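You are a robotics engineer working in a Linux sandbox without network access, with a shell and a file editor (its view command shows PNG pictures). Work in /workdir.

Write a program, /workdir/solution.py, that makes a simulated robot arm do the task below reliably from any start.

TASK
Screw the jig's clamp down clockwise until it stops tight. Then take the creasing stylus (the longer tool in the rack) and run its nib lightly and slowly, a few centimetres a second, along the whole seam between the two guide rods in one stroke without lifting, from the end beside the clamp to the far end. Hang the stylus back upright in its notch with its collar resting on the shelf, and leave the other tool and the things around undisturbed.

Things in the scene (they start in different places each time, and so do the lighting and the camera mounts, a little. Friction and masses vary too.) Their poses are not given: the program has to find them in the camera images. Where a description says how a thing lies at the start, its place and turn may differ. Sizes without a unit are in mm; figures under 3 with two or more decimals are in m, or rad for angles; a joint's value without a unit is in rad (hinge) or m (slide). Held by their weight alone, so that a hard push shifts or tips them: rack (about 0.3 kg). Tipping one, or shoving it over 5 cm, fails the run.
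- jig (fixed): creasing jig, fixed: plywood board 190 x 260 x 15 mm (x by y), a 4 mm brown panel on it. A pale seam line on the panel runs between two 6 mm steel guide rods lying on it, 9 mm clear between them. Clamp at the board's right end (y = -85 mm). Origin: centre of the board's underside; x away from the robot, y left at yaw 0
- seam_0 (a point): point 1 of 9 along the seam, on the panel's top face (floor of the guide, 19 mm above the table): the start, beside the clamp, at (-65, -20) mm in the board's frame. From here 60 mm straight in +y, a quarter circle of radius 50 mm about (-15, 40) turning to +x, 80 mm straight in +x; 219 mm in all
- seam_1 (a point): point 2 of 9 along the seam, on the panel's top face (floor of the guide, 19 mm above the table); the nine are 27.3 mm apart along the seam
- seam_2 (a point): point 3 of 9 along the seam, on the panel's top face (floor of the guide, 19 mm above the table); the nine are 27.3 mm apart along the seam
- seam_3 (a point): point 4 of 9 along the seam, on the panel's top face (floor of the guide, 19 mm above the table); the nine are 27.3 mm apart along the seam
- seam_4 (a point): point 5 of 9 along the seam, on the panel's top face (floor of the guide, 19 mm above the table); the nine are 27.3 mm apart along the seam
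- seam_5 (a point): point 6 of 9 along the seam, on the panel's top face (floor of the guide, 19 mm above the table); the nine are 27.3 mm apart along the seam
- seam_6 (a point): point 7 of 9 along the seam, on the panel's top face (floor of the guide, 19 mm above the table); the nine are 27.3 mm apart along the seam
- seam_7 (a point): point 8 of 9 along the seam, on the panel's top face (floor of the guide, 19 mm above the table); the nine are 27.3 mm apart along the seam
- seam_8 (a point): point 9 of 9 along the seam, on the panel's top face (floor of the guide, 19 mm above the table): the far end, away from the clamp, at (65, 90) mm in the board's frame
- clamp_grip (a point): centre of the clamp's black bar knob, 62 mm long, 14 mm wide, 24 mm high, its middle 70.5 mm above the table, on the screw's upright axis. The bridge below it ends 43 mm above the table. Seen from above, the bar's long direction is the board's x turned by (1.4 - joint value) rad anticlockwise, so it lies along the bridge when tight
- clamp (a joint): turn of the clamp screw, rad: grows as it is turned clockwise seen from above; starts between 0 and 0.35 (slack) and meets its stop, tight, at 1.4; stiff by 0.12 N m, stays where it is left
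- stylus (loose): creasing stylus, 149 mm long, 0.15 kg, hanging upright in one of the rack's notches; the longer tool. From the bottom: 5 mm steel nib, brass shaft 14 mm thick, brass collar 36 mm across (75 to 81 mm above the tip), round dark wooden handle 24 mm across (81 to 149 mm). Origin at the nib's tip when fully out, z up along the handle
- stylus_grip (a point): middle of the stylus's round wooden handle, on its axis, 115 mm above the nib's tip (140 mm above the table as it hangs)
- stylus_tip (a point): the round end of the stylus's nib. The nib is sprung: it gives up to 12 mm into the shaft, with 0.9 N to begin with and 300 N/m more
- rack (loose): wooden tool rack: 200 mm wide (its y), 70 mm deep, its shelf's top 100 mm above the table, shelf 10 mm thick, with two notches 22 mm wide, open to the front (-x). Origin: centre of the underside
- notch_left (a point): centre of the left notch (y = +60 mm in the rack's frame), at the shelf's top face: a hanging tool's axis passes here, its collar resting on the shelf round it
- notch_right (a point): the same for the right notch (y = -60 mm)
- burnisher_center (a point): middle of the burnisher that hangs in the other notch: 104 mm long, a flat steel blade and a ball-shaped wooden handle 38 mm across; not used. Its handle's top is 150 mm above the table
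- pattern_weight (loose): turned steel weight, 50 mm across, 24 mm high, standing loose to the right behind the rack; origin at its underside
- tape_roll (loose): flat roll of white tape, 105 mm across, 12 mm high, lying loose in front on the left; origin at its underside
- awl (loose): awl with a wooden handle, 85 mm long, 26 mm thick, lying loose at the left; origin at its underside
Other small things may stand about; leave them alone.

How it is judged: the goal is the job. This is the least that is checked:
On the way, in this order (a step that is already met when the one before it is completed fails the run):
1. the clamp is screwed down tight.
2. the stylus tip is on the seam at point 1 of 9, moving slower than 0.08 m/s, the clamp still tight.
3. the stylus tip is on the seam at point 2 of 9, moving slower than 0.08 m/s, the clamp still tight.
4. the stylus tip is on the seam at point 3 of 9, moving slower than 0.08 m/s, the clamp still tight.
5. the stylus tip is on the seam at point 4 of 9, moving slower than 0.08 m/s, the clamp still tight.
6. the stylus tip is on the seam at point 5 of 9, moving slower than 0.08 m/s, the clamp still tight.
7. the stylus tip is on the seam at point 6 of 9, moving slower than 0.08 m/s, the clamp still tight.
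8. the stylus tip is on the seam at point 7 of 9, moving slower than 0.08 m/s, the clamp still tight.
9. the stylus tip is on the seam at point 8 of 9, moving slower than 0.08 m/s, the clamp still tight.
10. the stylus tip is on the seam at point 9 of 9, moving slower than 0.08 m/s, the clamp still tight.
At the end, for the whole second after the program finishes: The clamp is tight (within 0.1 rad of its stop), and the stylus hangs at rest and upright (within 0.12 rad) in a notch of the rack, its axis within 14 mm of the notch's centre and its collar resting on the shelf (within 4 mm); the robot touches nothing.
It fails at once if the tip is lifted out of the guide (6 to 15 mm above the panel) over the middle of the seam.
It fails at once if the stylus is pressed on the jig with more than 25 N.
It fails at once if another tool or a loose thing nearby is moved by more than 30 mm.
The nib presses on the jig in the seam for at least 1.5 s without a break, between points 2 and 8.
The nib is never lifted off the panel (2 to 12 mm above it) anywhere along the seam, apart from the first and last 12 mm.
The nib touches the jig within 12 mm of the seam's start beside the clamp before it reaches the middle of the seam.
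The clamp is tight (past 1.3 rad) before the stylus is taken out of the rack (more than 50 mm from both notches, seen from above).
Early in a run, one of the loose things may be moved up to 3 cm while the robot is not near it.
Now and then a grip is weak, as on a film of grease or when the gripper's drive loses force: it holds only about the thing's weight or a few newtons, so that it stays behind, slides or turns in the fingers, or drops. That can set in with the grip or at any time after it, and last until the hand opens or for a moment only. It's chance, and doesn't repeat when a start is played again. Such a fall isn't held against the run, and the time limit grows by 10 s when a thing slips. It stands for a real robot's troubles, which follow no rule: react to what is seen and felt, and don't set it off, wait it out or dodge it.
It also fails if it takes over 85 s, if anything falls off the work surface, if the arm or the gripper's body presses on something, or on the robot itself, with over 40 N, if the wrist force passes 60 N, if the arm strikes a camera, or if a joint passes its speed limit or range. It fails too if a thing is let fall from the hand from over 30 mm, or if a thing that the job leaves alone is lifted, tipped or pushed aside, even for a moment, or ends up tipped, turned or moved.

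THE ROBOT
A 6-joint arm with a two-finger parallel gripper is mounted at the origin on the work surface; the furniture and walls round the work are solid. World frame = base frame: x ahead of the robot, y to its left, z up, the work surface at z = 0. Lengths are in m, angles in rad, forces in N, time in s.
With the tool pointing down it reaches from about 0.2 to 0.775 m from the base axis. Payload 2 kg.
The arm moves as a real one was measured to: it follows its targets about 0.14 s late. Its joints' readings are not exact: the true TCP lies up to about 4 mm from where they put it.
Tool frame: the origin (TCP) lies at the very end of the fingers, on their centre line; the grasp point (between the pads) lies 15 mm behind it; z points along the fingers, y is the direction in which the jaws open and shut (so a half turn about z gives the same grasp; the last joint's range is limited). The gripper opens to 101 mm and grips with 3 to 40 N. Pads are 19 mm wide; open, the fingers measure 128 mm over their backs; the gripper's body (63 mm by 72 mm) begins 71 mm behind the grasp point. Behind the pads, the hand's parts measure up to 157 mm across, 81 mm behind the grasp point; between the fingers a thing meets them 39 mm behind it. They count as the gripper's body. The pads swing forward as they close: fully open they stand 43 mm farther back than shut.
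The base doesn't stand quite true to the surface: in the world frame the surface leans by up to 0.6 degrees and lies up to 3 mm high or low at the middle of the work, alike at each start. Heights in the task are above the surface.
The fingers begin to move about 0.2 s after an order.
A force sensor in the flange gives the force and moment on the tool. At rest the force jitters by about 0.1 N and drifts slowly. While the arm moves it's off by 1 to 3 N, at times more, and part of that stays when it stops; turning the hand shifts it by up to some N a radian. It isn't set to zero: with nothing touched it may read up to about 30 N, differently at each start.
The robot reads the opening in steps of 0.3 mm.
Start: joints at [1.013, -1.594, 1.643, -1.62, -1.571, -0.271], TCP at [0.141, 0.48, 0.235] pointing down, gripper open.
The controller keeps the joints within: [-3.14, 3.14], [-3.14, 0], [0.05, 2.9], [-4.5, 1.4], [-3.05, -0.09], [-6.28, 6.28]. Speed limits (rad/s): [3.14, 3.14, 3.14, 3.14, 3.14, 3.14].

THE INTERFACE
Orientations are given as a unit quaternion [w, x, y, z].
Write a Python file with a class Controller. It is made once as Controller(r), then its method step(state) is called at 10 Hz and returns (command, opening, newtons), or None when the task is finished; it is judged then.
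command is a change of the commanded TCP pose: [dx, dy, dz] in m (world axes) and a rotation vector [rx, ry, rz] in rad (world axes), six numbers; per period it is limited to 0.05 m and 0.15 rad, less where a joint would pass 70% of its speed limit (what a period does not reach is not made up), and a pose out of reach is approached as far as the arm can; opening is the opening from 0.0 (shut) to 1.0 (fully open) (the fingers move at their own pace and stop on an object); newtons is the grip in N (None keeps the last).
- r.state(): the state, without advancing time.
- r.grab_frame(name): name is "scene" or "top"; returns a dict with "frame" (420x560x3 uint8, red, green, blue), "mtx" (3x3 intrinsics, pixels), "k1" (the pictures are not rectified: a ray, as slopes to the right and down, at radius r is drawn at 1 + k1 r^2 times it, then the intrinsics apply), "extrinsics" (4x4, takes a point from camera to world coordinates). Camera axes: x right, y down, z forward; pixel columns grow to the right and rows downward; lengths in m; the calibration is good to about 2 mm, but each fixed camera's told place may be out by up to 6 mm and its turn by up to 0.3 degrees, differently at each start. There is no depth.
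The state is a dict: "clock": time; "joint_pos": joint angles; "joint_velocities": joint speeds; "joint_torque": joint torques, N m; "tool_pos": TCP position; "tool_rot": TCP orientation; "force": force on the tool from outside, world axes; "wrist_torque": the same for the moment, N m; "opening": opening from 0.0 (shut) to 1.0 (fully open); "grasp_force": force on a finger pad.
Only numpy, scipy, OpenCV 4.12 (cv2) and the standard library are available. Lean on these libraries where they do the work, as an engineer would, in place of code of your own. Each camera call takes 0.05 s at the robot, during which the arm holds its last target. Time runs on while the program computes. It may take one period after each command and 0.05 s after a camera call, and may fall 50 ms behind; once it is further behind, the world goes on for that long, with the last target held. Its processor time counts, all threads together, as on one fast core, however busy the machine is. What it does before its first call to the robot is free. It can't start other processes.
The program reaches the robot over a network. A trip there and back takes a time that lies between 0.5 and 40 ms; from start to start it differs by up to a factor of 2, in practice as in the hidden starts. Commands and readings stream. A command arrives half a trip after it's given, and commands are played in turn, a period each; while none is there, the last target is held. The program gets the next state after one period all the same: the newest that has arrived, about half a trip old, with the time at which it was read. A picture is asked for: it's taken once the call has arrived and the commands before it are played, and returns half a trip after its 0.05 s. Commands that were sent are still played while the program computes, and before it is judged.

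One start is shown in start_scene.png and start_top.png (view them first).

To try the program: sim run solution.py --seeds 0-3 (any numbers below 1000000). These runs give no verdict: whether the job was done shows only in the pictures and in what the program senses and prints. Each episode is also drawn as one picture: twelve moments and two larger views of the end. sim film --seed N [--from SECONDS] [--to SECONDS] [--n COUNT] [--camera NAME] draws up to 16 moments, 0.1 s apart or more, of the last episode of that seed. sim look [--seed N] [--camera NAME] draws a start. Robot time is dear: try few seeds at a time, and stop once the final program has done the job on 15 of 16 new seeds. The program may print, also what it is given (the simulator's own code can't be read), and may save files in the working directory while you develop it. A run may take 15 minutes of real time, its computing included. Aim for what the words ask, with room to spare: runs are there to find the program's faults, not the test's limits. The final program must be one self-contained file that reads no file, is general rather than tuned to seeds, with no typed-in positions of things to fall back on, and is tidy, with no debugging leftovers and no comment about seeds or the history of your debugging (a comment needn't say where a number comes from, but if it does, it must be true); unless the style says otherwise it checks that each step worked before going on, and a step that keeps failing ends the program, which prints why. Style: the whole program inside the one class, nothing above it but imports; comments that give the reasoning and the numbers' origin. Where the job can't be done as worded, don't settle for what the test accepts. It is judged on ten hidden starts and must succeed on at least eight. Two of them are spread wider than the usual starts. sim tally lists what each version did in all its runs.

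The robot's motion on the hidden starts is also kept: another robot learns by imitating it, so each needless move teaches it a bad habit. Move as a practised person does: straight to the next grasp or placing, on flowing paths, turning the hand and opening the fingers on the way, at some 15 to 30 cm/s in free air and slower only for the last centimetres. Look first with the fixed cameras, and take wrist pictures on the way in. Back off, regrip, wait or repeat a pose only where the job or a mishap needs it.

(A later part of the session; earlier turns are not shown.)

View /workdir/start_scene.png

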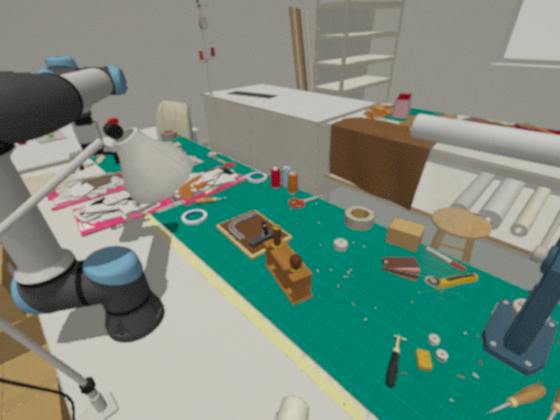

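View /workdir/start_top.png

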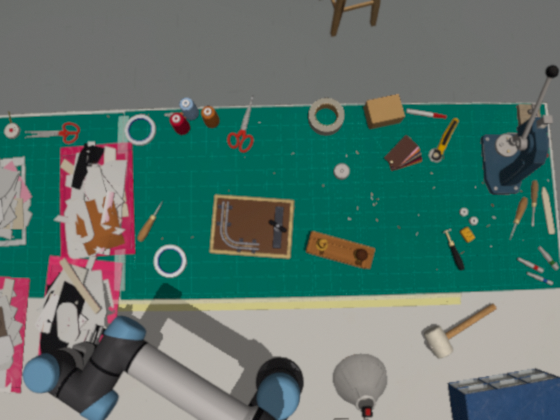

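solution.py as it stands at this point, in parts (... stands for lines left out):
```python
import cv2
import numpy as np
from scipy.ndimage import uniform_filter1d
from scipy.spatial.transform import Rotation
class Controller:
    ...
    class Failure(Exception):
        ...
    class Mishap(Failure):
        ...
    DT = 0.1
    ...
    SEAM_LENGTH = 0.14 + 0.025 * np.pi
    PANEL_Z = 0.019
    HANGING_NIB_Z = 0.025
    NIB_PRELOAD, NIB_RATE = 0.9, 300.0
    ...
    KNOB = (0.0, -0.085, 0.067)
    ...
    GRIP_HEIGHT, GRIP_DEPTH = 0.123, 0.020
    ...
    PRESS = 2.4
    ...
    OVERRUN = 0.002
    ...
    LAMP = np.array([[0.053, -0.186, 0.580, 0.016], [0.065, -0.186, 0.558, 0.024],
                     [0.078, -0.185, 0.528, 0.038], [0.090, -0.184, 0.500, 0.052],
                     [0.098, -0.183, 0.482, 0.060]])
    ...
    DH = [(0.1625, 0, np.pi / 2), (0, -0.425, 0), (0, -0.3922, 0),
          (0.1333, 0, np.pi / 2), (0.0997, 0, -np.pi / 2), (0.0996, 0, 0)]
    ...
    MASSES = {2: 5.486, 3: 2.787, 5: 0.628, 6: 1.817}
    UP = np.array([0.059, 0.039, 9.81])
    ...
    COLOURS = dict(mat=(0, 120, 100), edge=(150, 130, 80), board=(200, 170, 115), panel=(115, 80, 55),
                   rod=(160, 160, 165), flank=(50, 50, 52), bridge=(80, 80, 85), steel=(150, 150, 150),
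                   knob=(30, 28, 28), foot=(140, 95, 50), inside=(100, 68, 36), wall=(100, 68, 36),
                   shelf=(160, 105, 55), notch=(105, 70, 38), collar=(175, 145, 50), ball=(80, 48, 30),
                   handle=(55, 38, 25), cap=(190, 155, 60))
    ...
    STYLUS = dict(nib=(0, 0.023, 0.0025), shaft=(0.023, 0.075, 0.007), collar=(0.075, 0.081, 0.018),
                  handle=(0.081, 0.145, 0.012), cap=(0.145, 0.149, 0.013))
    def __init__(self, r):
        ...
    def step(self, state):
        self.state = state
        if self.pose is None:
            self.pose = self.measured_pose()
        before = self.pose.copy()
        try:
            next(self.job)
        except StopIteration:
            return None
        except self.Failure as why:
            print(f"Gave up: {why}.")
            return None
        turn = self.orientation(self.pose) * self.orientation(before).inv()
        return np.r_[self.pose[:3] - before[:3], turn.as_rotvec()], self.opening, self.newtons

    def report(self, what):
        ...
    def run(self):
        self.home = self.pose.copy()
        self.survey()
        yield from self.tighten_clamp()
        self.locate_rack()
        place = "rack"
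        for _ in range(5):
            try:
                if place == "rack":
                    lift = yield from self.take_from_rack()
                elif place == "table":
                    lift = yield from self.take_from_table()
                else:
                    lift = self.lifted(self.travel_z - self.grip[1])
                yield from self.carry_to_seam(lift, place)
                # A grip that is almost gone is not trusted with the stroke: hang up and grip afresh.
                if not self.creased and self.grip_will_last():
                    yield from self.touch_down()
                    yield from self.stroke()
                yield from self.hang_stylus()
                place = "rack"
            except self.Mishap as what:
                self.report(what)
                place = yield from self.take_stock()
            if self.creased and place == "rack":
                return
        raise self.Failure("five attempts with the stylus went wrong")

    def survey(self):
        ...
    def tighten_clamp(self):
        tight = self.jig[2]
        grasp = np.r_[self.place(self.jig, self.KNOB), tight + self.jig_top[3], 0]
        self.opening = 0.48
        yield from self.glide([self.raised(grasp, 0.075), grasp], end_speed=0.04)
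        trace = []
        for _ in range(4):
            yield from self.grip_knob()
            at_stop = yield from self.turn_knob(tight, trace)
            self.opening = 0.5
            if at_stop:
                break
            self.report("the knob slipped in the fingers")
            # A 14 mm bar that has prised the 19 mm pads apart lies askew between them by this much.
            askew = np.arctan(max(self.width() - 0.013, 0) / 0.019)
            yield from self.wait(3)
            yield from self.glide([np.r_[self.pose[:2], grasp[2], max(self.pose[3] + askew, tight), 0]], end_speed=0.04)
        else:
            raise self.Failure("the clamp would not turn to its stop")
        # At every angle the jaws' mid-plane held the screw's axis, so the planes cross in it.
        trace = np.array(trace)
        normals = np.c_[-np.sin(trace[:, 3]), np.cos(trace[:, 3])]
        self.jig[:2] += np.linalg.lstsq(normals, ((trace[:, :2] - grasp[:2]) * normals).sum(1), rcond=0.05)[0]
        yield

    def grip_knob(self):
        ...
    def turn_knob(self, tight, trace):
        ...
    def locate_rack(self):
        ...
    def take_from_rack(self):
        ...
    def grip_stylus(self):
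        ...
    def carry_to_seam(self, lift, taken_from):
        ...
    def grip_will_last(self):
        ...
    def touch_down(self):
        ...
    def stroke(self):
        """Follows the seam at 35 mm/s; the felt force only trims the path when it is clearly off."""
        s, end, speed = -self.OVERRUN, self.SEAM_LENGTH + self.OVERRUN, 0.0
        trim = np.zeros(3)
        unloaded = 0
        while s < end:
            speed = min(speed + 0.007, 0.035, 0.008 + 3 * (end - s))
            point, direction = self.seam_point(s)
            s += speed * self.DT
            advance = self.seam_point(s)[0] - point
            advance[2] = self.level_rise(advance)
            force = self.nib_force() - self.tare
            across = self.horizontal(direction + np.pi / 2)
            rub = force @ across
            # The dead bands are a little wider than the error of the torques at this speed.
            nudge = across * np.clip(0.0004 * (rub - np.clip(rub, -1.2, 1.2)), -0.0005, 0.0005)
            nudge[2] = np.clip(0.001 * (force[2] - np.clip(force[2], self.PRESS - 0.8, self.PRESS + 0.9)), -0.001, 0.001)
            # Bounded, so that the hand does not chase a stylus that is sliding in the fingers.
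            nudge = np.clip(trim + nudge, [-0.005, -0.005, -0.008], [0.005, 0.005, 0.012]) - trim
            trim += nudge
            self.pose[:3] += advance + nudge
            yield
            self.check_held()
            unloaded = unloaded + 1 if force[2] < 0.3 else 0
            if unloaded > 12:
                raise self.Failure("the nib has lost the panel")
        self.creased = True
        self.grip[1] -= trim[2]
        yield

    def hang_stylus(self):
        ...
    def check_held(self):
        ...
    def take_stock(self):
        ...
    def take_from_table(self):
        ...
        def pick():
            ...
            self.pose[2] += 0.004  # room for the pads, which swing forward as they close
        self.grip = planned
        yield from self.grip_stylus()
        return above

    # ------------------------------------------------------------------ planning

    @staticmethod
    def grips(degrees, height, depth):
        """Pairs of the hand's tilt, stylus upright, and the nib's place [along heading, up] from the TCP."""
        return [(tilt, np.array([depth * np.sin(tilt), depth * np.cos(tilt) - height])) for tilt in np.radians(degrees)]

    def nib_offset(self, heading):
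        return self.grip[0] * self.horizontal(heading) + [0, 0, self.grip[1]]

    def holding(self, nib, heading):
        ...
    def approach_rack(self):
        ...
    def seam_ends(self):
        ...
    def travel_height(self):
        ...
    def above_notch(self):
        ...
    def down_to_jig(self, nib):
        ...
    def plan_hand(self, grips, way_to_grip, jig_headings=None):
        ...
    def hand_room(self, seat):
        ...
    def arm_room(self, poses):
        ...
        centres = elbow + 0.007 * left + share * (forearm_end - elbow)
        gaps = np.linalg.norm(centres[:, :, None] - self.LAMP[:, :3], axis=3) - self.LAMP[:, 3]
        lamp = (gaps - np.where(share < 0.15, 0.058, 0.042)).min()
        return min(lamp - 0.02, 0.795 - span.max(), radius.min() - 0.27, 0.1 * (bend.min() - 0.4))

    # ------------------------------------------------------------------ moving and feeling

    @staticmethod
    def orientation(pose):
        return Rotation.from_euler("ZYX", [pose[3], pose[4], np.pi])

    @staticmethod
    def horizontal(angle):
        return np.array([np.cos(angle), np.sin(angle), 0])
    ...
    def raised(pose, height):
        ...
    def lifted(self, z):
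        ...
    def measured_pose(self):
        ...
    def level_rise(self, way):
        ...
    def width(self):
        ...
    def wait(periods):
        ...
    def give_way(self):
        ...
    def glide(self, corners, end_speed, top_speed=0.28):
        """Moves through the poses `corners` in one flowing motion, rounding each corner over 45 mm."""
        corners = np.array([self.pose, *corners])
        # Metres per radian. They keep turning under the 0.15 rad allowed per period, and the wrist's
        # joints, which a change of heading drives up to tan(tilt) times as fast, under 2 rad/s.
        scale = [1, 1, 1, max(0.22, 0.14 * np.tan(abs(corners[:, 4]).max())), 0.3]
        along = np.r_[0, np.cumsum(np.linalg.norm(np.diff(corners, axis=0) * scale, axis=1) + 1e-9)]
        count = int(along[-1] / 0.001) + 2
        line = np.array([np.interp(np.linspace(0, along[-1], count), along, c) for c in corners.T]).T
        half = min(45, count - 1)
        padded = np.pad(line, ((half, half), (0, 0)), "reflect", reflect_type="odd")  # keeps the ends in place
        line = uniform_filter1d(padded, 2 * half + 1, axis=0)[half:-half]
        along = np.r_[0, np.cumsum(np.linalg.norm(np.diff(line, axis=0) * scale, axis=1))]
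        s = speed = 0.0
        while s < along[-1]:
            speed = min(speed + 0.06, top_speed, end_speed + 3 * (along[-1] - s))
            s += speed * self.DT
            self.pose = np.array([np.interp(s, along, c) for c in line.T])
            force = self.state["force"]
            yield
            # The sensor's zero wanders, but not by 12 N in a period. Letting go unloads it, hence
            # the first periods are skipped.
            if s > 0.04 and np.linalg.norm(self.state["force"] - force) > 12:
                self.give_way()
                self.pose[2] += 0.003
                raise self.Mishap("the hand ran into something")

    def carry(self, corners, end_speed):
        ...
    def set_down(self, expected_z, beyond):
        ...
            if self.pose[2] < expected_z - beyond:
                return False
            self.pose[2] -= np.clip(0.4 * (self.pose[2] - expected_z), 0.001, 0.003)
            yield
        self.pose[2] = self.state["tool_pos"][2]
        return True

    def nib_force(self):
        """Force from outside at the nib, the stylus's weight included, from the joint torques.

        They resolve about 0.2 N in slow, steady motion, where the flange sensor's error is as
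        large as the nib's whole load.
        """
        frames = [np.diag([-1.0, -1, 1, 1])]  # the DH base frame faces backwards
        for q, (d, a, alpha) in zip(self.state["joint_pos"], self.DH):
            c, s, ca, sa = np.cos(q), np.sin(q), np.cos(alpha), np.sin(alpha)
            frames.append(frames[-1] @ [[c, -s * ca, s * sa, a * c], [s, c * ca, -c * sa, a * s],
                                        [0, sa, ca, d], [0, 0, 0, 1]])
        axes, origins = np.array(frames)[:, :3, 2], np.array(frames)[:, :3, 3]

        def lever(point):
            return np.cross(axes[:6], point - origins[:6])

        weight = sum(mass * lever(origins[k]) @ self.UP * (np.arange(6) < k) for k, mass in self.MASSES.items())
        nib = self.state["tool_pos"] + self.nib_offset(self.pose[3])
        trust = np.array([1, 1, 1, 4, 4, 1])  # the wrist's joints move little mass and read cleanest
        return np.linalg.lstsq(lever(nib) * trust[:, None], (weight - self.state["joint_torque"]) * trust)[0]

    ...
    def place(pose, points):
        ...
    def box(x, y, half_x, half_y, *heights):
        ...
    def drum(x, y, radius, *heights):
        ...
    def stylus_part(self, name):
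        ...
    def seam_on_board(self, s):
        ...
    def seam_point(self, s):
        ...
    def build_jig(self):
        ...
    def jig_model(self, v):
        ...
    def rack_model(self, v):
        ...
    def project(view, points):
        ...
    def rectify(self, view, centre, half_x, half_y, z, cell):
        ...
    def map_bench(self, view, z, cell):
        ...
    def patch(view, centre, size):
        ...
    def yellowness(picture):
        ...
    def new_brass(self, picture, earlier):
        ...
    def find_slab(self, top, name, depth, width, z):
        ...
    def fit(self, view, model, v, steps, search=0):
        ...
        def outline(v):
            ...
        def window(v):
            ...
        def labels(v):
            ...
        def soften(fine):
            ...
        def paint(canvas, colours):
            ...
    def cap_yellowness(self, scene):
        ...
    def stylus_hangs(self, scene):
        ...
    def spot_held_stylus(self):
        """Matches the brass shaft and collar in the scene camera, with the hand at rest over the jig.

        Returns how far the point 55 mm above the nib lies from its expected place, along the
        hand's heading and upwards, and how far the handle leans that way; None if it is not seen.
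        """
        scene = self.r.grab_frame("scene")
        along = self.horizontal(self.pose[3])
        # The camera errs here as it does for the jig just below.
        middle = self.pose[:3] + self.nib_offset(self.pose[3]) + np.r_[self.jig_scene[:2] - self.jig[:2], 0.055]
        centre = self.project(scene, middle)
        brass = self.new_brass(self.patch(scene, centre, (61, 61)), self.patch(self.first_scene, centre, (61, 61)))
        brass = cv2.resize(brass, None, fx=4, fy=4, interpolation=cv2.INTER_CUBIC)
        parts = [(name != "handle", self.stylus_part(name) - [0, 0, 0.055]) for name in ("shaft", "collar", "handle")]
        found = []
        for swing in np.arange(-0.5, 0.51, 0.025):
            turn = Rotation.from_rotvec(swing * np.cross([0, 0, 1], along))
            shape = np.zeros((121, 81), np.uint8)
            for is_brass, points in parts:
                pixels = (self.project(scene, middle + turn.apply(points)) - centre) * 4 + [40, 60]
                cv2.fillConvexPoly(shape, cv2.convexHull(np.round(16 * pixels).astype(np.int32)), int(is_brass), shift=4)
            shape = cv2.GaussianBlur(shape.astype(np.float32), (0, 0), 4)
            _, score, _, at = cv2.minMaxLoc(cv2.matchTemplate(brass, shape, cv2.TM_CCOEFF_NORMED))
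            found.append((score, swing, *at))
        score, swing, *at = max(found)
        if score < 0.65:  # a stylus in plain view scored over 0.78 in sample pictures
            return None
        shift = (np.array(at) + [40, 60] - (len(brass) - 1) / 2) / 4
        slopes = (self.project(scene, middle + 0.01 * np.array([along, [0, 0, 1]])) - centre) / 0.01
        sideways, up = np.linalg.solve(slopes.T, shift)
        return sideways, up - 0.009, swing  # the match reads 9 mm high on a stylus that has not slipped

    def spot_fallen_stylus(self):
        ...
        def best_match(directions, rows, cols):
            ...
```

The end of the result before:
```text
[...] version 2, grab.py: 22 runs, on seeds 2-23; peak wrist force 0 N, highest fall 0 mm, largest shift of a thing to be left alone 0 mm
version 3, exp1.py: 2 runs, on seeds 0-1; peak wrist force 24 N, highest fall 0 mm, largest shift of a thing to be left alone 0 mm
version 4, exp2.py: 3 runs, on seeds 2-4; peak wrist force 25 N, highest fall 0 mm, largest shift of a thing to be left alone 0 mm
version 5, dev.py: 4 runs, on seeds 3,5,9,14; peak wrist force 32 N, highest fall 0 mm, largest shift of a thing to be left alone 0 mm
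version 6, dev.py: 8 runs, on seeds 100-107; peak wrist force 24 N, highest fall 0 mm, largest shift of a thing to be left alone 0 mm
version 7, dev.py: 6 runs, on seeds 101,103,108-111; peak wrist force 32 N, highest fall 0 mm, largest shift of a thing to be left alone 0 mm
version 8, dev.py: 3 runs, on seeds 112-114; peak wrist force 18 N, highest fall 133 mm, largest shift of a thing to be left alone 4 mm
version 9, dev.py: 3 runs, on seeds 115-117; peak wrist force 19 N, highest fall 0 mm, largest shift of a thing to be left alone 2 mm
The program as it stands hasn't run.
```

```bash
cd /workdir && cat pl.py; python - <<'E'
import re
s=open('solution.py').read()
old=s[s.index("        # Metres per radian. They keep"):s.index("        along = np.r_[0, np.cumsum(np.linalg.norm(np.diff(corners")]
s=s.replace(old,"""        scale = [1, 1, 1, 0.22, 0.3]  # metres per radian, which keep turning under the 0.15 rad a period allows
""")
s=s.replace("""        s = speed = 0.0
        while s < along[-1]:
            speed = min(speed + 0.06, top_speed, end_speed + 3 * (along[-1] - s))
            s += speed * self.DT
            self.pose = np.array([np.interp(s, along, c) for c in line.T])
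""","""
        def pose_at(s):
            return np.array([np.interp(s, along, c) for c in line.T])

        s = speed = 0.0
        while s < along[-1]:
            # The controller cuts a command short at 2.2 rad/s and never makes up for it; 1.5 rad/s
            # leaves room for the joint readings' being some 0.2 s behind the path.
            joint_turn = abs(self.joint_change(self.pose, pose_at(s + 0.02))).max() / 0.02
            speed = min(speed + 0.06, top_speed, end_speed + 3 * (along[-1] - s), 1.5 / max(joint_turn, 1))
            s += speed * self.DT
            self.pose = pose_at(s)
""")
s=s.replace("""        turn = self.orientation(self.pose) * self.orientation(before).inv()
        return np.r_[self.pose[:3] - before[:3], turn.as_rotvec()], self.opening, self.newtons
""","""        return self.twist(before, self.pose), self.opening, self.newtons
""")
s=s.replace("""    @staticmethod
    def horizontal(angle):""","""    def twist(self, before, after):
        turn = self.orientation(after) * self.orientation(before).inv()
        return np.r_[after[:3] - before[:3], turn.as_rotvec()]

    @staticmethod
    def horizontal(angle):""")
old=s[s.index("    def nib_force(self):"):s.index("        def lever(point):")]
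s=s.replace(old,'''    def joint_frames(self):
        """The z axes and the origins of the seven DH frames."""
        frames = [np.diag([-1.0, -1, 1, 1])]  # the DH base frame faces backwards
        for q, (d, a, alpha) in zip(self.state["joint_pos"], self.DH):
            c, s, ca, sa = np.cos(q), np.sin(q), np.cos(alpha), np.sin(alpha)
            frames.append(frames[-1] @ [[c, -s * ca, s * sa, a * c], [s, c * ca, -c * sa, a * s],
                                        [0, sa, ca, d], [0, 0, 0, 1]])
        return np.array(frames)[:, :3, 2], np.array(frames)[:, :3, 3]

    def joint_change(self, before, after):
        """How far the joints turn for a small move of the hand from where it is."""
        axes, origins = self.joint_frames()
        jacobian = np.c_[np.cross(axes[:6], self.state["tool_pos"] - origins[:6]), axes[:6]].T
        return np.linalg.solve(jacobian, self.twist(before, after))

    def nib_force(self):
        """Force from outside at the nib, the stylus's weight included, from the joint torques.

        They resolve about 0.2 N in slow, steady motion, where the flange sensor's error is as
        large as the nib's whole load.
        """
        axes, origins = self.joint_frames()

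''')
open('solution.py','w').write(s)
E
```

```text
from solution import *
import time
rng=np.random.default_rng(0);np.set_printoptions(precision=2,suppress=True)
for name,(jx,jy,ja,rx,ry,ra) in dict(usual=((.47,.61),(-.03,.21),(-.3,.23),(.37,.63),(-.4,-.2),(-.33,.16)),wide=((.44,.64),(-.08,.26),(-.45,.38),(.32,.68),(-.45,-.16),(-.45,.28))).items():
  R=[]
  for i in range(250):
    c=Controller(None);U=lambda a:rng.uniform(*a)
    c.jig=np.array([U(jx),U(jy),U(ja)]);c.rack=np.array([U(rx),U(ry),U(ra)]);c.notch_y=rng.choice([.06,-.06])
    if c.jig[1]-c.rack[1]<.26:continue
    c.hanging=c.place(c.rack,[0,c.notch_y,.025]);c.pose=np.r_[c.place(c.jig,c.KNOB),c.jig[2]-.05,0];t=time.process_time()
    try:next(c.take_from_rack()) if 0 else None;c.state=dict(force=np.zeros(3));next(c.take_from_rack())
    except c.Failure:pass
    t=time.process_time()-t;R.append([c.room*1e3,np.degrees(c.tilt),t])
    if c.room<-.008:
        seat=c.holding(c.hanging,c.rack_heading)
        print(c.jig,c.rack,c.notch_y,'room %.0f tilt %.0f h %.2f %.2f'%(c.room*1e3,np.degrees(c.tilt),c.rack_heading,c.jig_heading),np.array([c.hand_room(seat),c.arm_room(seat[None]),c.arm_room(c.above_notch()[None]),c.arm_room(np.array(c.down_to_jig(c.seam_point(0)[0]))),c.arm_room(np.array(c.down_to_jig(c.seam_point(.22)[0])))])*1e3)
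  R=np.array(R);print(name,len(R),np.percentile(R,[1,5,10,50,90,100],axis=0).T)
```

```bash
cd /workdir && cat > kin.py <<'E'
from solution import *
rng=np.random.default_rng(1);np.set_printoptions(precision=2,suppress=True)
q0=np.array([1.013,-1.594,1.643,-1.62,-1.571,-0.271])
def fk(c,q):
    T=np.diag([-1.,-1,1,1])
    for qq,(d,a,al) in zip(q,c.DH):
        C,S,ca,sa=np.cos(qq),np.sin(qq),np.cos(al),np.sin(al);T=T@[[C,-S*ca,S*sa,a*C],[S,C*ca,-C*sa,a*S],[0,sa,ca,d],[0,0,0,1]]
    return T[:3,3]+.233*T[:3,2],T[:3,:3]
import pickle,glob
L=pickle.load(open(sorted(glob.glob('logs/*.pk'))[-1],'rb'))[0][0]
c=Controller(None);p,R=fk(c,L['joint_pos']);off=Rotation.from_matrix(R).inv()*Rotation.from_quat(L['tool_rot'],scalar_first=True)
def ik(c,q,pose):
    q=q.copy()
    for _ in range(4):
        p,R=fk(c,q);c.state=dict(joint_pos=q);ax,o=c.joint_frames()
        J=np.c_[np.cross(ax[:6],p-o[:6]),ax[:6]].T
        q+=np.linalg.solve(J,np.r_[pose[:3]-p,(c.orientation(pose)*(Rotation.from_matrix(R)*off).inv()).as_rotvec()])
    return q
def play(c,g,Q,rot):
    def st():q=Q[max(len(Q)-3,0)];c.state=dict(joint_pos=q,tool_pos=fk(c,q)[0],force=np.zeros(3))
    st();b=c.pose.copy()
    for _ in g:
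        Q.append(ik(c,Q[-1],c.pose));rot.append(np.linalg.norm(c.twist(b,c.pose)[3:]));b=c.pose.copy();st()
    Q+= [Q[-1]]*2
for name,(jx,jy,ja,rx,ry,ra) in dict(usual=((.47,.61),(-.03,.21),(-.3,.23),(.37,.63),(-.4,-.2),(-.33,.16)),wide=((.44,.64),(-.08,.26),(-.45,.38),(.32,.68),(-.45,-.16),(-.45,.28))).items():
  S=[]
  for i in range(120):
    c=Controller(None);U=lambda a:rng.uniform(*a)
    c.jig=np.array([U(jx),U(jy),U(ja)]);c.rack=np.array([U(rx),U(ry),U(ra)]);c.notch_y=rng.choice([.06,-.06])
    if c.jig[1]-c.rack[1]<.26:continue
    c.hanging=c.place(c.rack,[0,c.notch_y,.025])
    p,R=fk(c,q0);h,t,_=(Rotation.from_matrix(R)*off).as_euler('ZYX');c.pose=np.r_[p,h,t]
    Q=[q0];rot=[]
    g=np.r_[c.place(c.jig,c.KNOB),c.jig[2]+1.2,0]
    play(c,c.glide([c.raised(g,.075),g],.04),Q,rot);play(c,c.glide([g-[0,0,0,1.2,0]],.04),Q,rot)
    try:c.plan_hand(c.grips(range(0,81,10),c.GRIP_HEIGHT,c.GRIP_DEPTH),lambda:[*c.approach_rack(),c.above_notch()])
    except c.Failure:print('noplan');continue
    n=len(Q)
    play(c,c.glide(c.approach_rack(),.04),Q,rot);n2=len(Q)
    play(c,c.glide([c.above_notch(),*c.down_to_jig(c.seam_ends()[0]+[0,0,.028])],.03,.26),Q,rot)
    play(c,c.glide([c.holding(c.seam_ends()[1],c.jig_heading)],.03,.1),Q,rot)
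    play(c,c.glide([c.down_to_jig(c.seam_ends()[1])[0],c.above_notch(),c.holding(c.hanging,c.rack_heading)],.03,.26),Q,rot)
    Q=np.array(Q);lim=np.array([[-3.14,3.14],[-3.14,0],[.05,2.9],[-4.5,1.4],[-3.05,-.09],[-6.28,6.28]])
    S.append([abs(np.diff(Q,axis=0)).max()*10,max(rot),(n2-n)/10,len(Q)/10,-min((Q-lim[:,0]).min(),(lim[:,1]-Q).min())])
  print(name,len(S));print(np.percentile(S,[50,90,99,100],axis=0).T)
E
python kin.py
```

```text
usual 106
[[ 1.27  1.28  2.05  2.17]
 [ 0.13  0.13  0.13  0.13]
 [ 2.8   3.35  3.7   3.7 ]
 [17.   18.9  19.6  20.4 ]
 [-0.75 -0.43 -0.26 -0.21]]
wide 96
[[ 1.27  1.49  2.48  2.62]
 [ 0.13  0.13  0.13  0.13]
 [ 3.05  3.6   3.81  4.  ]
 [17.5  19.4  19.98 21.5 ]
 [-0.62 -0.43 -0.23 -0.08]]
```

```bash
cd /workdir && cp solution.py jac.py && python - <<'E'
s=open('solution.py').read()
s=s.replace('''    def joint_frames(self):
        """The z axes and the origins of the seven DH frames."""''','''    def joint_frames(self, joints):
        """The z axes and the origins of the seven DH frames."""''').replace('zip(self.state["joint_pos"], self.DH)','zip(joints, self.DH)')
old=s[s.index("    def joint_change("):s.index("    def nib_force(self):")]
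s=s.replace(old,'''    def joint_change(self, joints, before, after):
        """How far the joints turn for a short move of the hand; `joints` are those at `before`."""
        axes, origins = self.joint_frames(joints)
        jacobian = np.c_[np.cross(axes[:6], before[:3] - origins[:6]), axes[:6]].T
        return np.linalg.solve(jacobian, self.twist(before, after))

''')
s=s.replace("axes, origins = self.joint_frames()\n",'axes, origins = self.joint_frames(self.state["joint_pos"])\n')
old=s[s.index("            # The controller cuts a command short"):s.index("            s += speed * self.DT\n            self.pose = pose_at(s)")]
s=s.replace(old,'''            # A leaning hand can drive the wrist's joints fast, and the controller cuts a command short
            # at 2.2 rad/s without making up for it. The readings trail the path, hence the first step.
            joints = self.state["joint_pos"]
            joints = joints + self.joint_change(joints, self.measured_pose(), self.pose)
            joint_turn = abs(self.joint_change(joints, self.pose, pose_at(s + 0.02))).max() / 0.02
            speed = min(speed + 0.06, top_speed, end_speed + 3 * (along[-1] - s), 1.5 / max(joint_turn, 1))
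''')
open('solution.py','w').write(s)
k=open('kin.py').read()
k=k.replace("ax,o=c.joint_frames()","ax,o=c.joint_frames(q)").replace("tool_pos=fk(c,q)[0],","tool_pos=fk(c,q)[0],tool_rot=(Rotation.from_matrix(fk(c,q)[1])*off).as_quat(scalar_first=True),")
open('kin.py','w').write(k)
E
python kin.py
```

```text
usual 106
[[ 1.27  1.35  1.65  1.66]
 [ 0.13  0.13  0.13  0.13]
 [ 2.8   3.35  3.7   3.7 ]
 [17.   18.9  19.7  20.5 ]
 [-0.75 -0.43 -0.26 -0.21]]
wide 96
[[ 1.27  1.45  1.74  1.74]
 [ 0.13  0.13  0.13  0.13]
 [ 3.05  3.6   3.81  4.  ]
 [17.5  19.4  20.18 21.7 ]
 [-0.62 -0.43 -0.23 -0.08]]
```

```bash
cd /workdir && python - <<'E'
s=open('solution.py').read()
def rep(a,b):
    global s
    assert s.count(a)==1,a
    s=s.replace(a,b)
rep('''        unloaded = 0
        while s < end:''','''        loads = []
        while s < end:''')
rep('''            unloaded = unloaded + 1 if force[2] < 0.3 else 0
            if unloaded > 12:
                raise self.Failure("the nib has lost the panel")
        self.creased = True
''','''            loads.append(force[2])
            if len(loads) > 12 and max(loads[-13:]) < 0.3:
                raise self.Failure("the nib has lost the panel")
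        self.creased = True
        self.report(f"the seam is creased, with {min(loads):.1f} to {max(loads):.1f} N on the nib")
''')
rep('''            raise self.Failure("the clamp would not turn to its stop")
''','''            raise self.Failure("the clamp would not turn to its stop")
        self.report("the clamp is tight")
''')
rep('''            if self.creased and place == "rack":
                return
''','''            if self.creased and place == "rack":
                self.report("the stylus hangs in its notch")
                return
''')
rep('''            yield from self.glide([np.r_[self.pose[:2], grasp[2], max(self.pose[3] + askew, tight), 0]], end_speed=0.04)
''','''            regrasp = np.r_[self.pose[:2], grasp[2], max(self.pose[3] + askew, tight), 0]
            yield from self.glide([regrasp], end_speed=0.04)
''')
rep('''            nudge[2] = np.clip(0.001 * (force[2] - np.clip(force[2], self.PRESS - 0.8, self.PRESS + 0.9)), -0.001, 0.001)
''','''            excess = force[2] - self.PRESS
            nudge[2] = np.clip(0.001 * (excess - np.clip(excess, -0.8, 0.9)), -0.001, 0.001)
''')
rep('''                cv2.fillConvexPoly(shape, cv2.convexHull(np.round(16 * pixels).astype(np.int32)), int(is_brass), shift=4)
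''','''                hull = cv2.convexHull(np.round(16 * pixels).astype(np.int32))
                cv2.fillConvexPoly(shape, hull, int(is_brass), shift=4)
''')
open('solution.py','w').write(s)
E
awk 'length>120{print FILENAME": "FNR": "length}' solution.py; python -m pyflakes solution.py 2>&1|head; sim run solution.py --seeds 200-203
```

```text
seed 200: ran (30.01 s, 0.29 s of it while the program computed)
  peaks (forces smoothed over 0.04 s; joint_speed as a share of its limit): {'wrist_N': 15.99, 'joint_speed': 0.32}
  printed:
    5.3 s: the clamp is tight.
    21.9 s: the seam is creased, with 2.0 to 2.7 N on the nib.
    28.6 s: the stylus hangs in its notch.
seed 201: ran (28.37 s, 0.27 s of it while the program computed)
  peaks (forces smoothed over 0.04 s; joint_speed as a share of its limit): {'wrist_N': 12.55, 'joint_speed': 0.31}
  printed:
    5.8 s: the clamp is tight.
    20.9 s: the seam is creased, with 2.1 to 3.2 N on the nib.
    27.0 s: the stylus hangs in its notch.
seed 202: ran (31.97 s, 0.36 s of it while the program computed)
  peaks (forces smoothed over 0.04 s; joint_speed as a share of its limit): {'wrist_N': 15.96, 'joint_speed': 0.42}
  printed:
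    5.8 s: the clamp is tight.
    23.4 s: the seam is creased, with 1.9 to 2.7 N on the nib.
    30.6 s: the stylus hangs in its notch.
seed 203: ran (27.07 s, 0.26 s of it while the program computed)
  peaks (forces smoothed over 0.04 s; joint_speed as a share of its limit): {'wrist_N': 20.34, 'joint_speed': 0.34}
  printed:
    6.5 s: the clamp is tight.
    20.3 s: the seam is creased, with 1.9 to 2.6 N on the nib.
    25.7 s: the stylus hangs in its notch.
seed 200 drawn, picture: /workdir/pics/film_57_200.png
seed 201 drawn, picture: /workdir/pics/film_57_201.png
seed 202 drawn, picture: /workdir/pics/film_57_202.png
seed 203 drawn, picture: /workdir/pics/film_57_203.png
4 run
```

View /workdir/pics/film_57_202.png

View /workdir/pics/film_57_203.png

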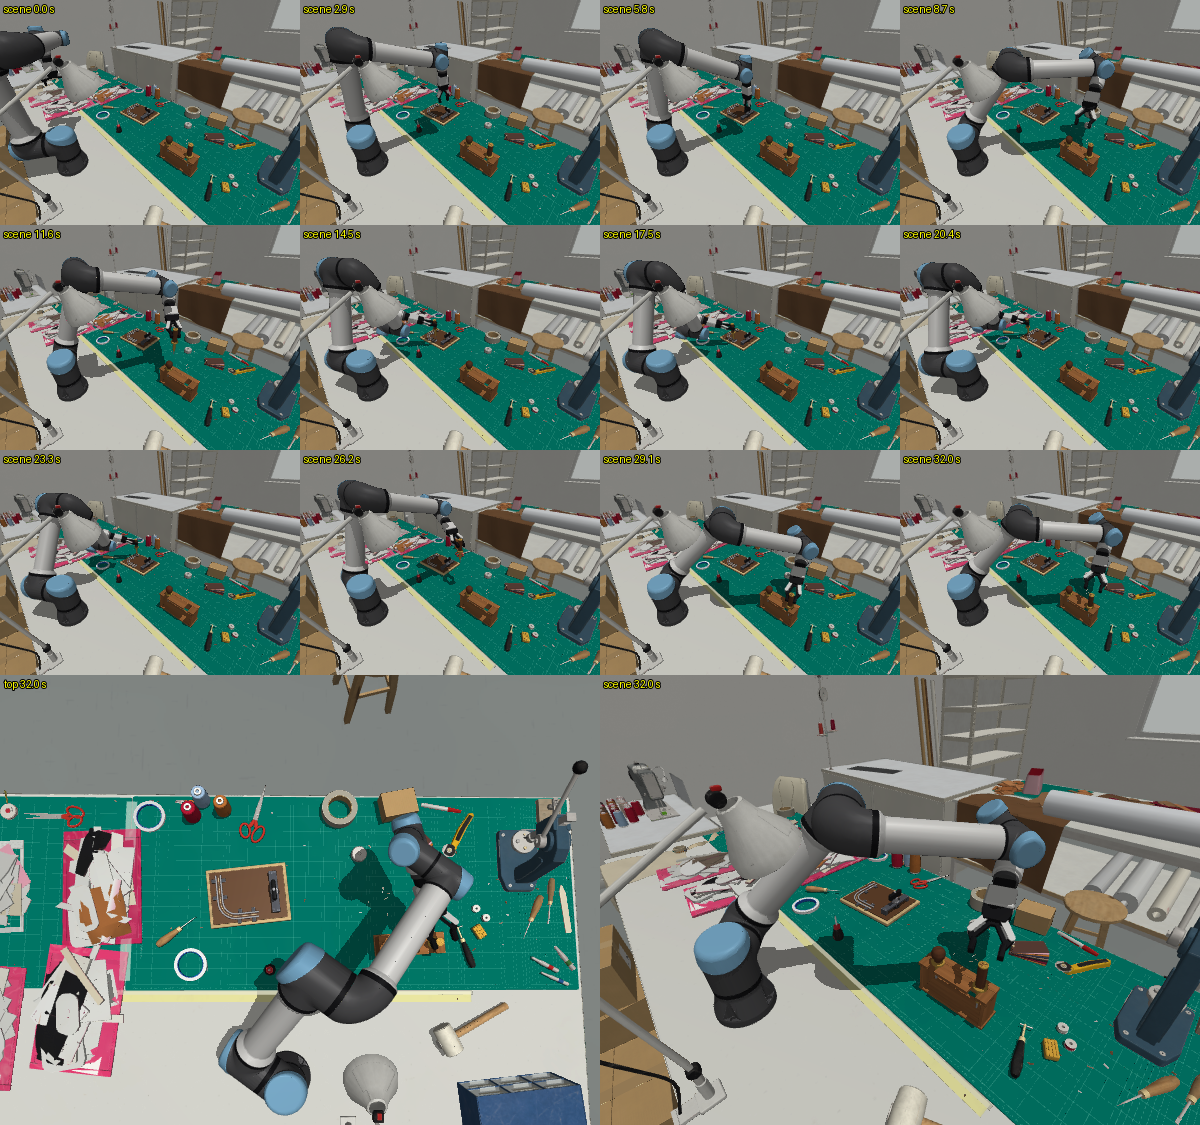

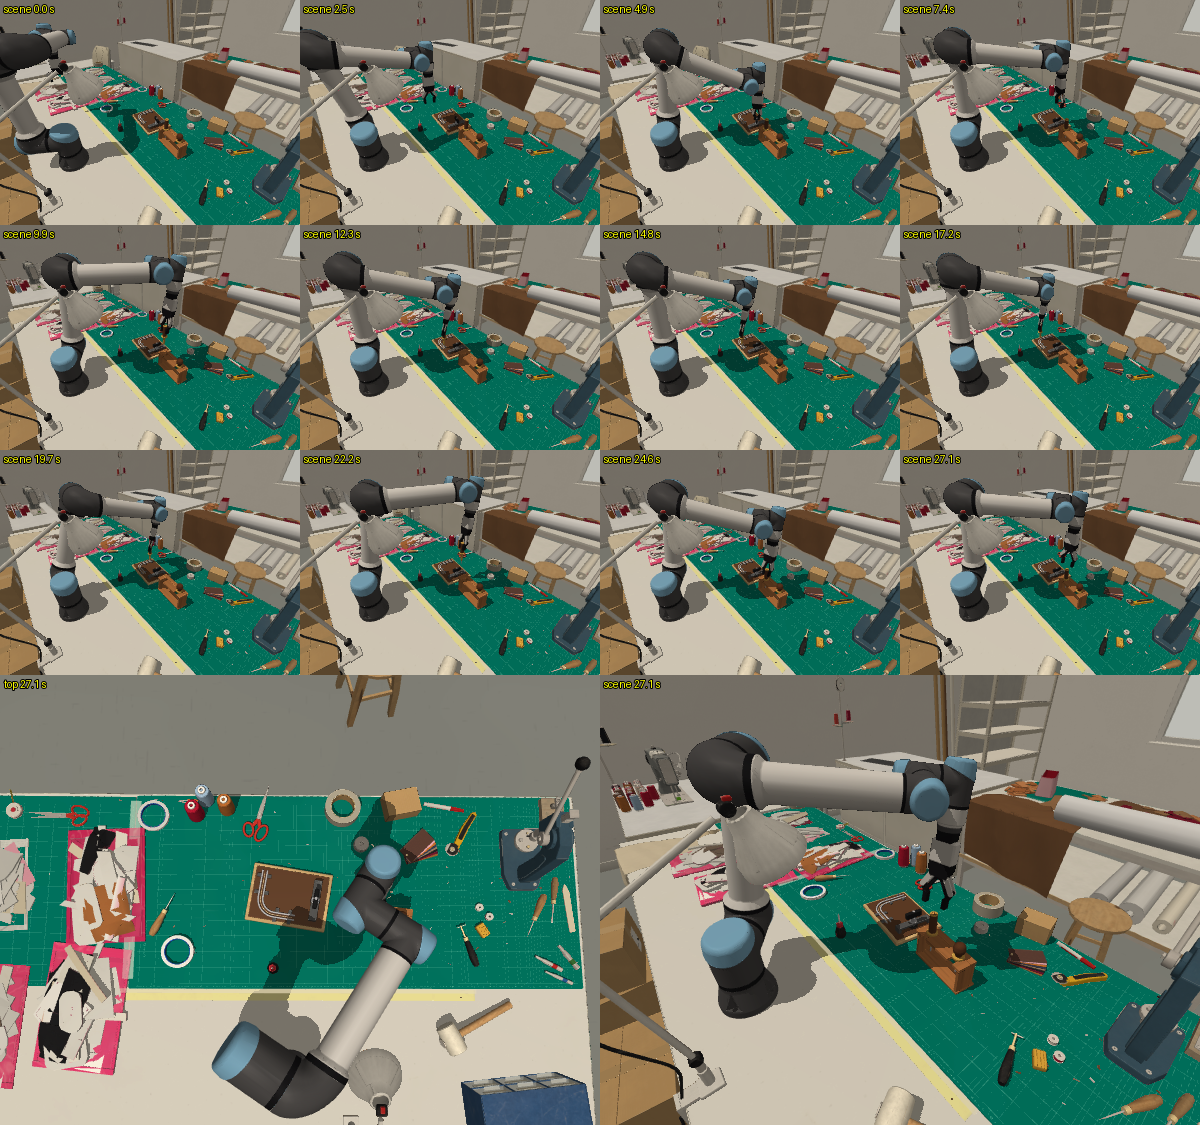

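```bash
cd /workdir && sim run solution.py --seeds 204-209 | grep -v drawn
```

```text
seed 204: ran (30.06 s, 0.24 s of it while the program computed)
  peaks (forces smoothed over 0.04 s; joint_speed as a share of its limit): {'wrist_N': 28.96, 'joint_speed': 0.32}
  printed:
    6.2 s: the clamp is tight.
    22.3 s: the seam is creased, with 1.4 to 2.8 N on the nib.
    28.7 s: the stylus hangs in its notch.
seed 205: ran (26.46 s, 0.25 s of it while the program computed)
  peaks (forces smoothed over 0.04 s; joint_speed as a share of its limit): {'wrist_N': 16.65, 'joint_speed': 0.31}
  printed:
    5.8 s: the clamp is tight.
    19.8 s: the seam is creased, with 1.5 to 2.7 N on the nib.
    25.1 s: the stylus hangs in its notch.
seed 206: ran (31.88 s, 0.37 s of it while the program computed)
  peaks (forces smoothed over 0.04 s; joint_speed as a share of its limit): {'wrist_N': 13.57, 'joint_speed': 0.33}
  printed:
    5.8 s: the clamp is tight.
    24.2 s: the seam is creased, with 2.3 to 3.5 N on the nib.
    30.5 s: the stylus hangs in its notch.
seed 207: ran (27.06 s, 0.24 s of it while the program computed)
  peaks (forces smoothed over 0.04 s; joint_speed as a share of its limit): {'wrist_N': 10.98, 'joint_speed': 0.32}
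  printed:
    5.8 s: the clamp is tight.
    20.1 s: the seam is creased, with 2.1 to 2.8 N on the nib.
    25.7 s: the stylus hangs in its notch.
seed 208: ran (28.77 s, 0.25 s of it while the program computed)
  peaks (forces smoothed over 0.04 s; joint_speed as a share of its limit): {'wrist_N': 24.2, 'joint_speed': 0.34}
  printed:
    6.2 s: the clamp is tight.
    21.4 s: the seam is creased, with 1.5 to 2.6 N on the nib.
    27.4 s: the stylus hangs in its notch.
seed 209: ran (31.42 s, 0.38 s of it while the program computed)
  peaks (forces smoothed over 0.04 s; joint_speed as a share of its limit): {'wrist_N': 16.25, 'joint_speed': 0.44}
  printed:
    6.2 s: the clamp is tight.
    24.0 s: the seam is creased, with 1.9 to 3.3 N on the nib.
    30.0 s: the stylus hangs in its notch.
6 run
```

```bash
cd /workdir && sim run solution.py --seeds 210-215 | grep -v drawn; sim tally | tail -2; ls pics | tail -20
```

```text
seed 210: ran (32.55 s, 0.33 s of it while the program computed)
  peaks (forces smoothed over 0.04 s; joint_speed as a share of its limit): {'wrist_N': 10.0, 'joint_speed': 0.48}
  printed:
    5.6 s: the clamp is tight.
    23.8 s: the seam is creased, with 1.6 to 2.5 N on the nib.
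    31.2 s: the stylus hangs in its notch.
seed 211: ran (26.68 s, 0.25 s of it while the program computed)
  peaks (forces smoothed over 0.04 s; joint_speed as a share of its limit): {'wrist_N': 16.65, 'joint_speed': 0.31}
  printed:
    5.9 s: the clamp is tight.
    20.1 s: the seam is creased, with 1.3 to 2.5 N on the nib.
    25.3 s: the stylus hangs in its notch.
seed 212: ran (30.19 s, 0.38 s of it while the program computed)
  peaks (forces smoothed over 0.04 s; joint_speed as a share of its limit): {'wrist_N': 6.86, 'joint_speed': 0.34}
  printed:
    5.7 s: the clamp is tight.
    22.3 s: the seam is creased, with 1.5 to 2.7 N on the nib.
    28.8 s: the stylus hangs in its notch.
seed 213: ran (27.82 s, 0.22 s of it while the program computed)
  peaks (forces smoothed over 0.04 s; joint_speed as a share of its limit): {'wrist_N': 17.35, 'joint_speed': 0.32}
  printed:
    5.6 s: the clamp is tight.
    20.6 s: the seam is creased, with 1.9 to 2.6 N on the nib.
    26.4 s: the stylus hangs in its notch.
seed 214: ran (27.66 s, 0.24 s of it while the program computed)
  peaks (forces smoothed over 0.04 s; joint_speed as a share of its limit): {'wrist_N': 16.87, 'joint_speed': 0.32}
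  printed:
    6.2 s: the clamp is tight.
    20.7 s: the seam is creased, with 1.8 to 2.7 N on the nib.
    26.3 s: the stylus hangs in its notch.
seed 215: ran (32.89 s, 0.36 s of it while the program computed)
  peaks (forces smoothed over 0.04 s; joint_speed as a share of its limit): {'wrist_N': 24.59, 'joint_speed': 0.49}
  printed:
    7.3 s: the clamp is tight.
    24.7 s: the seam is creased, with 1.2 to 2.8 N on the nib.
    31.5 s: the stylus hangs in its notch.
6 run
version 9, dev.py: 3 runs, on seeds 115-117; peak wrist force 19 N, highest fall 0 mm, largest shift of a thing to be left alone 2 mm
version 10, solution.py as it stands: 16 runs, on seeds 200-215; peak wrist force 29 N, highest fall 0 mm, largest shift of a thing to be left alone 0 mm
film_57_200.png
film_57_201.png
film_57_202.png
film_57_203.png
film_63_204.png
film_63_205.png
film_63_206.png
film_63_207.png
film_63_208.png
film_63_209.png
film_69_210.png
film_69_211.png
film_69_212.png
film_69_213.png
film_69_214.png
film_69_215.png
look_1.png
part_0_3.png
part_1_101.png
part_2_112.png
```

```bash
cd /workdir && python - <<'E'
import cv2,glob,numpy as np
F=sorted(glob.glob('pics/film_*_2[01]?.png'),key=lambda f:f[-7:])
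T=[]
for f in F:
    im=cv2.imread(f)[850:1050,820:1070]
    im=cv2.resize(im,None,fx=1.8,fy=1.8,interpolation=cv2.INTER_CUBIC);cv2.putText(im,f[-7:-4],(5,22),0,.8,(0,255,255),2);T.append(im)
cv2.imwrite('s.png',np.vstack([np.hstack(T[i:i+4]) for i in range(0,16,4)]))
E
sim film --seed 215 --from 16 --to 25 --n 8 --camera top
```

View /workdir/s.png

```text
picture: /workdir/pics/part_3_215.png
```

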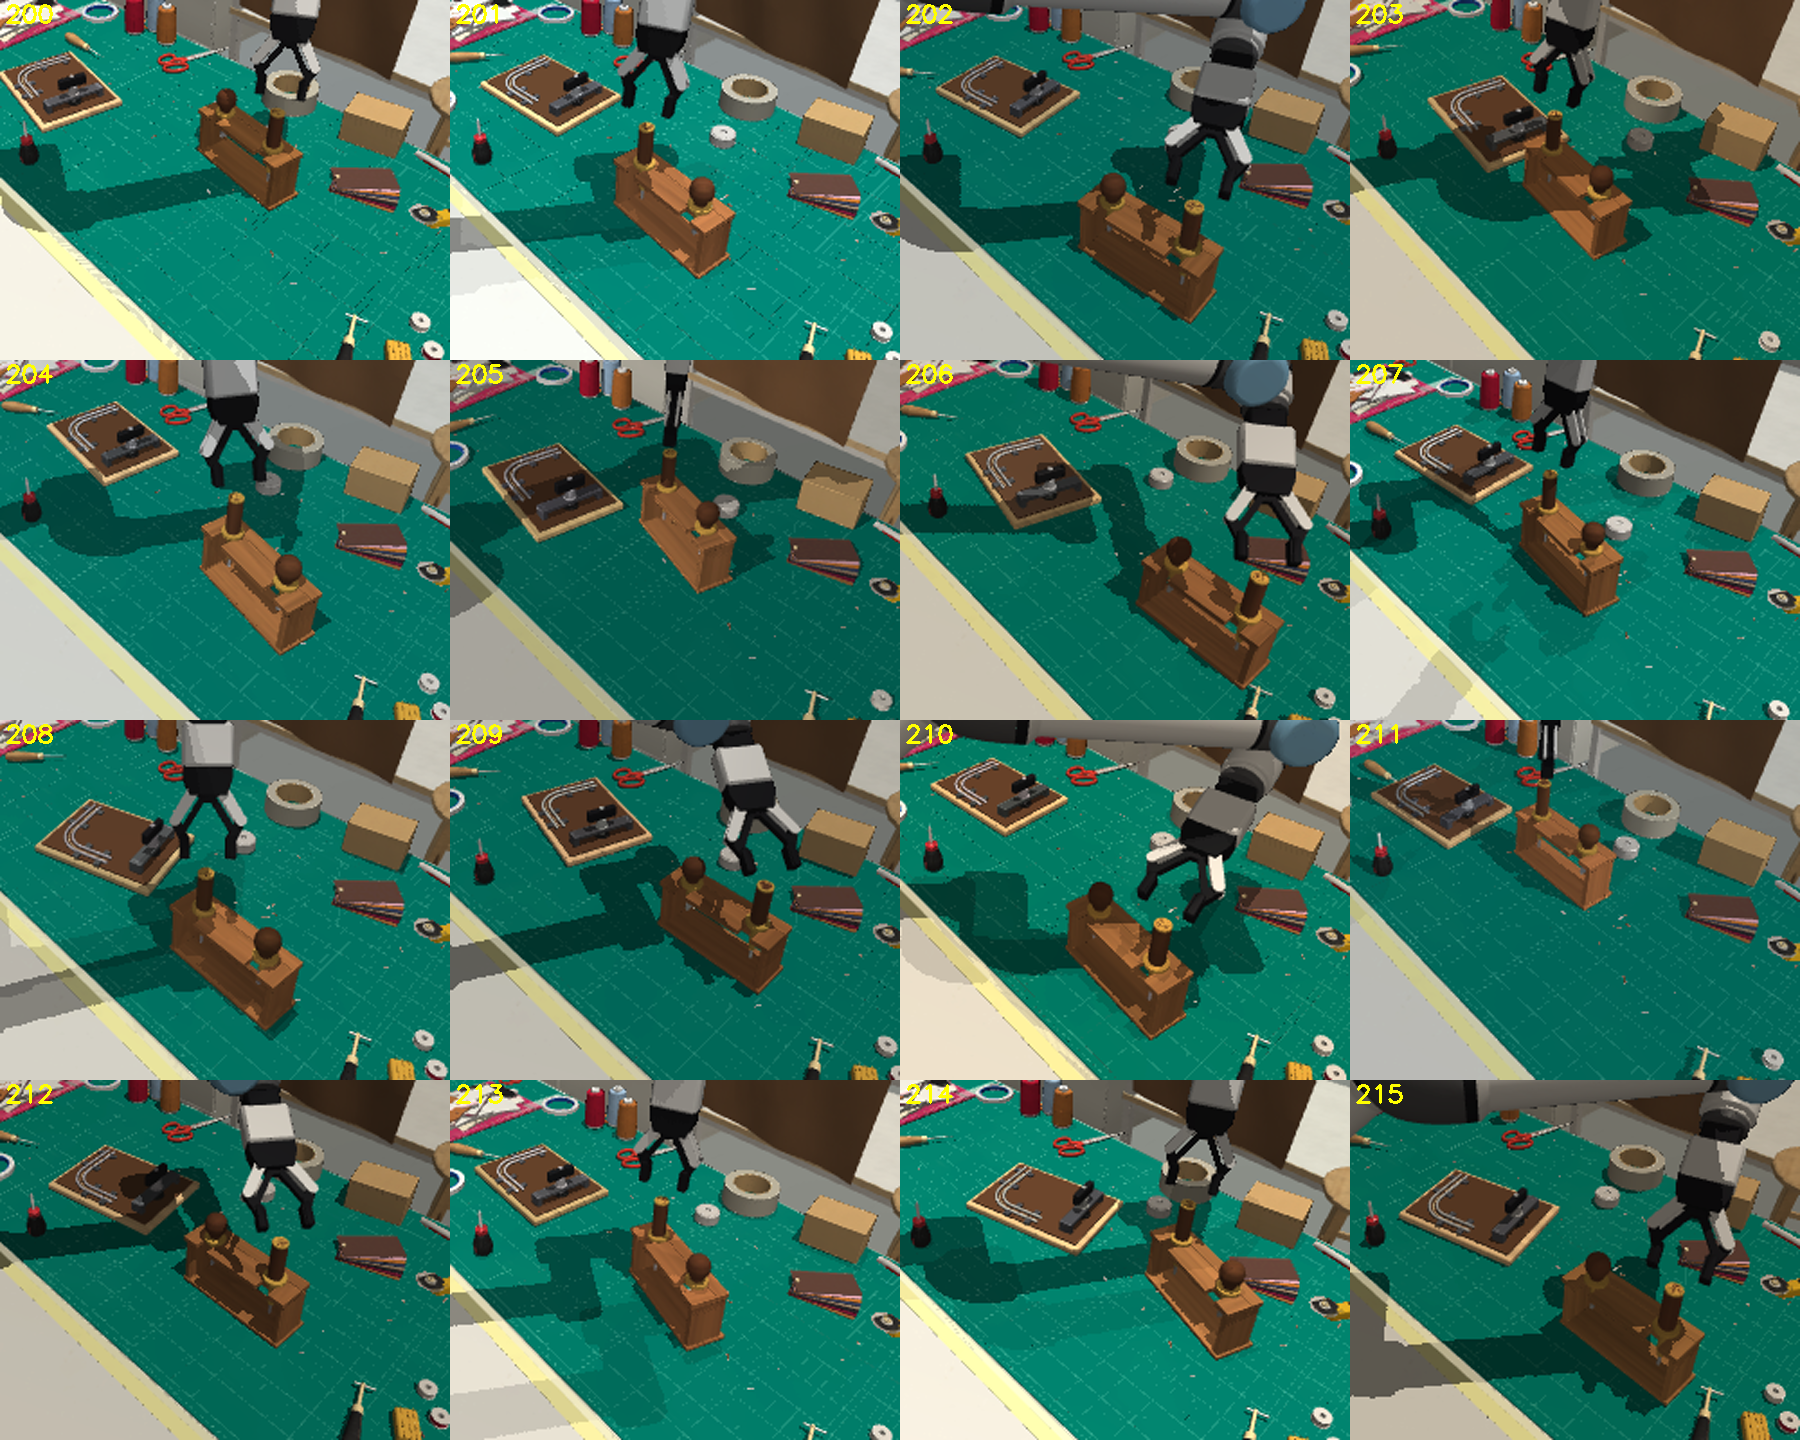

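View /workdir/pics/part_3_215.png

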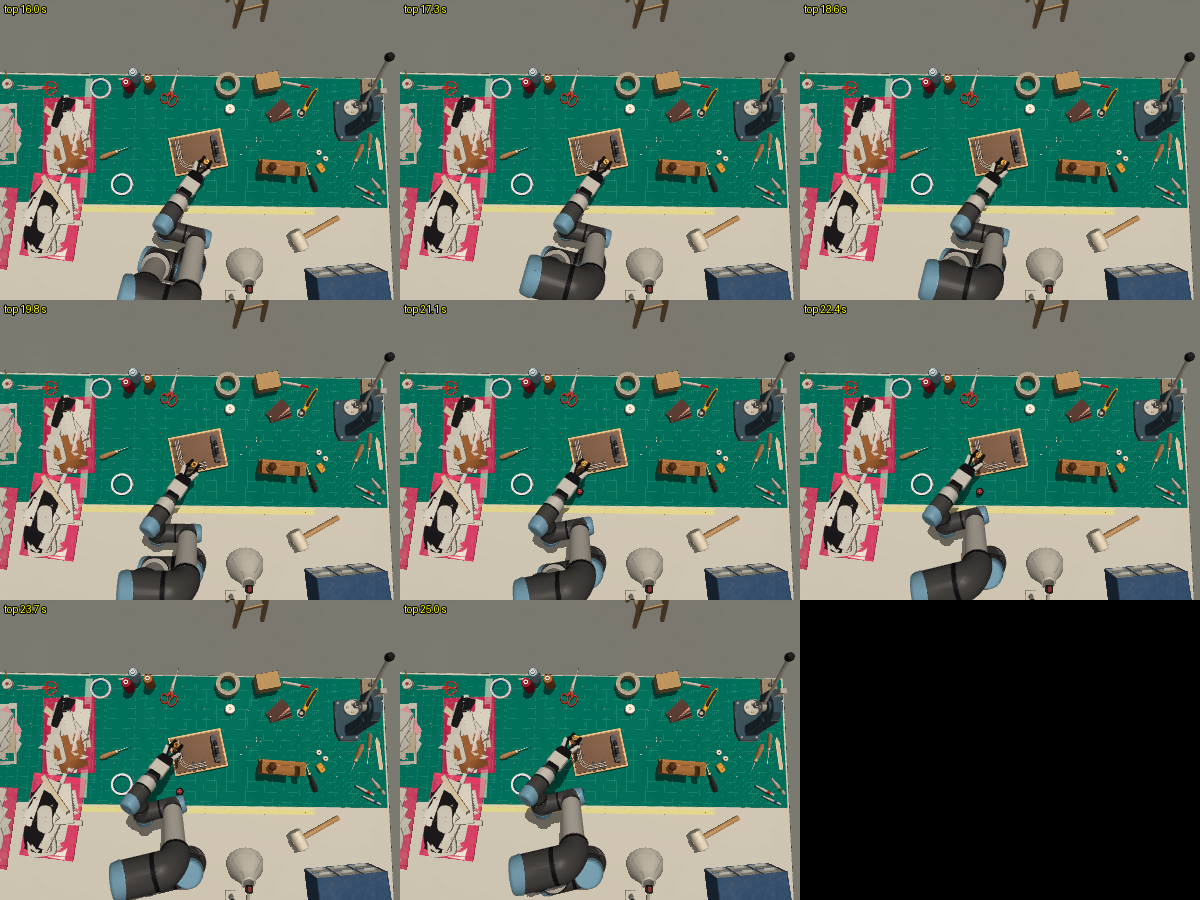

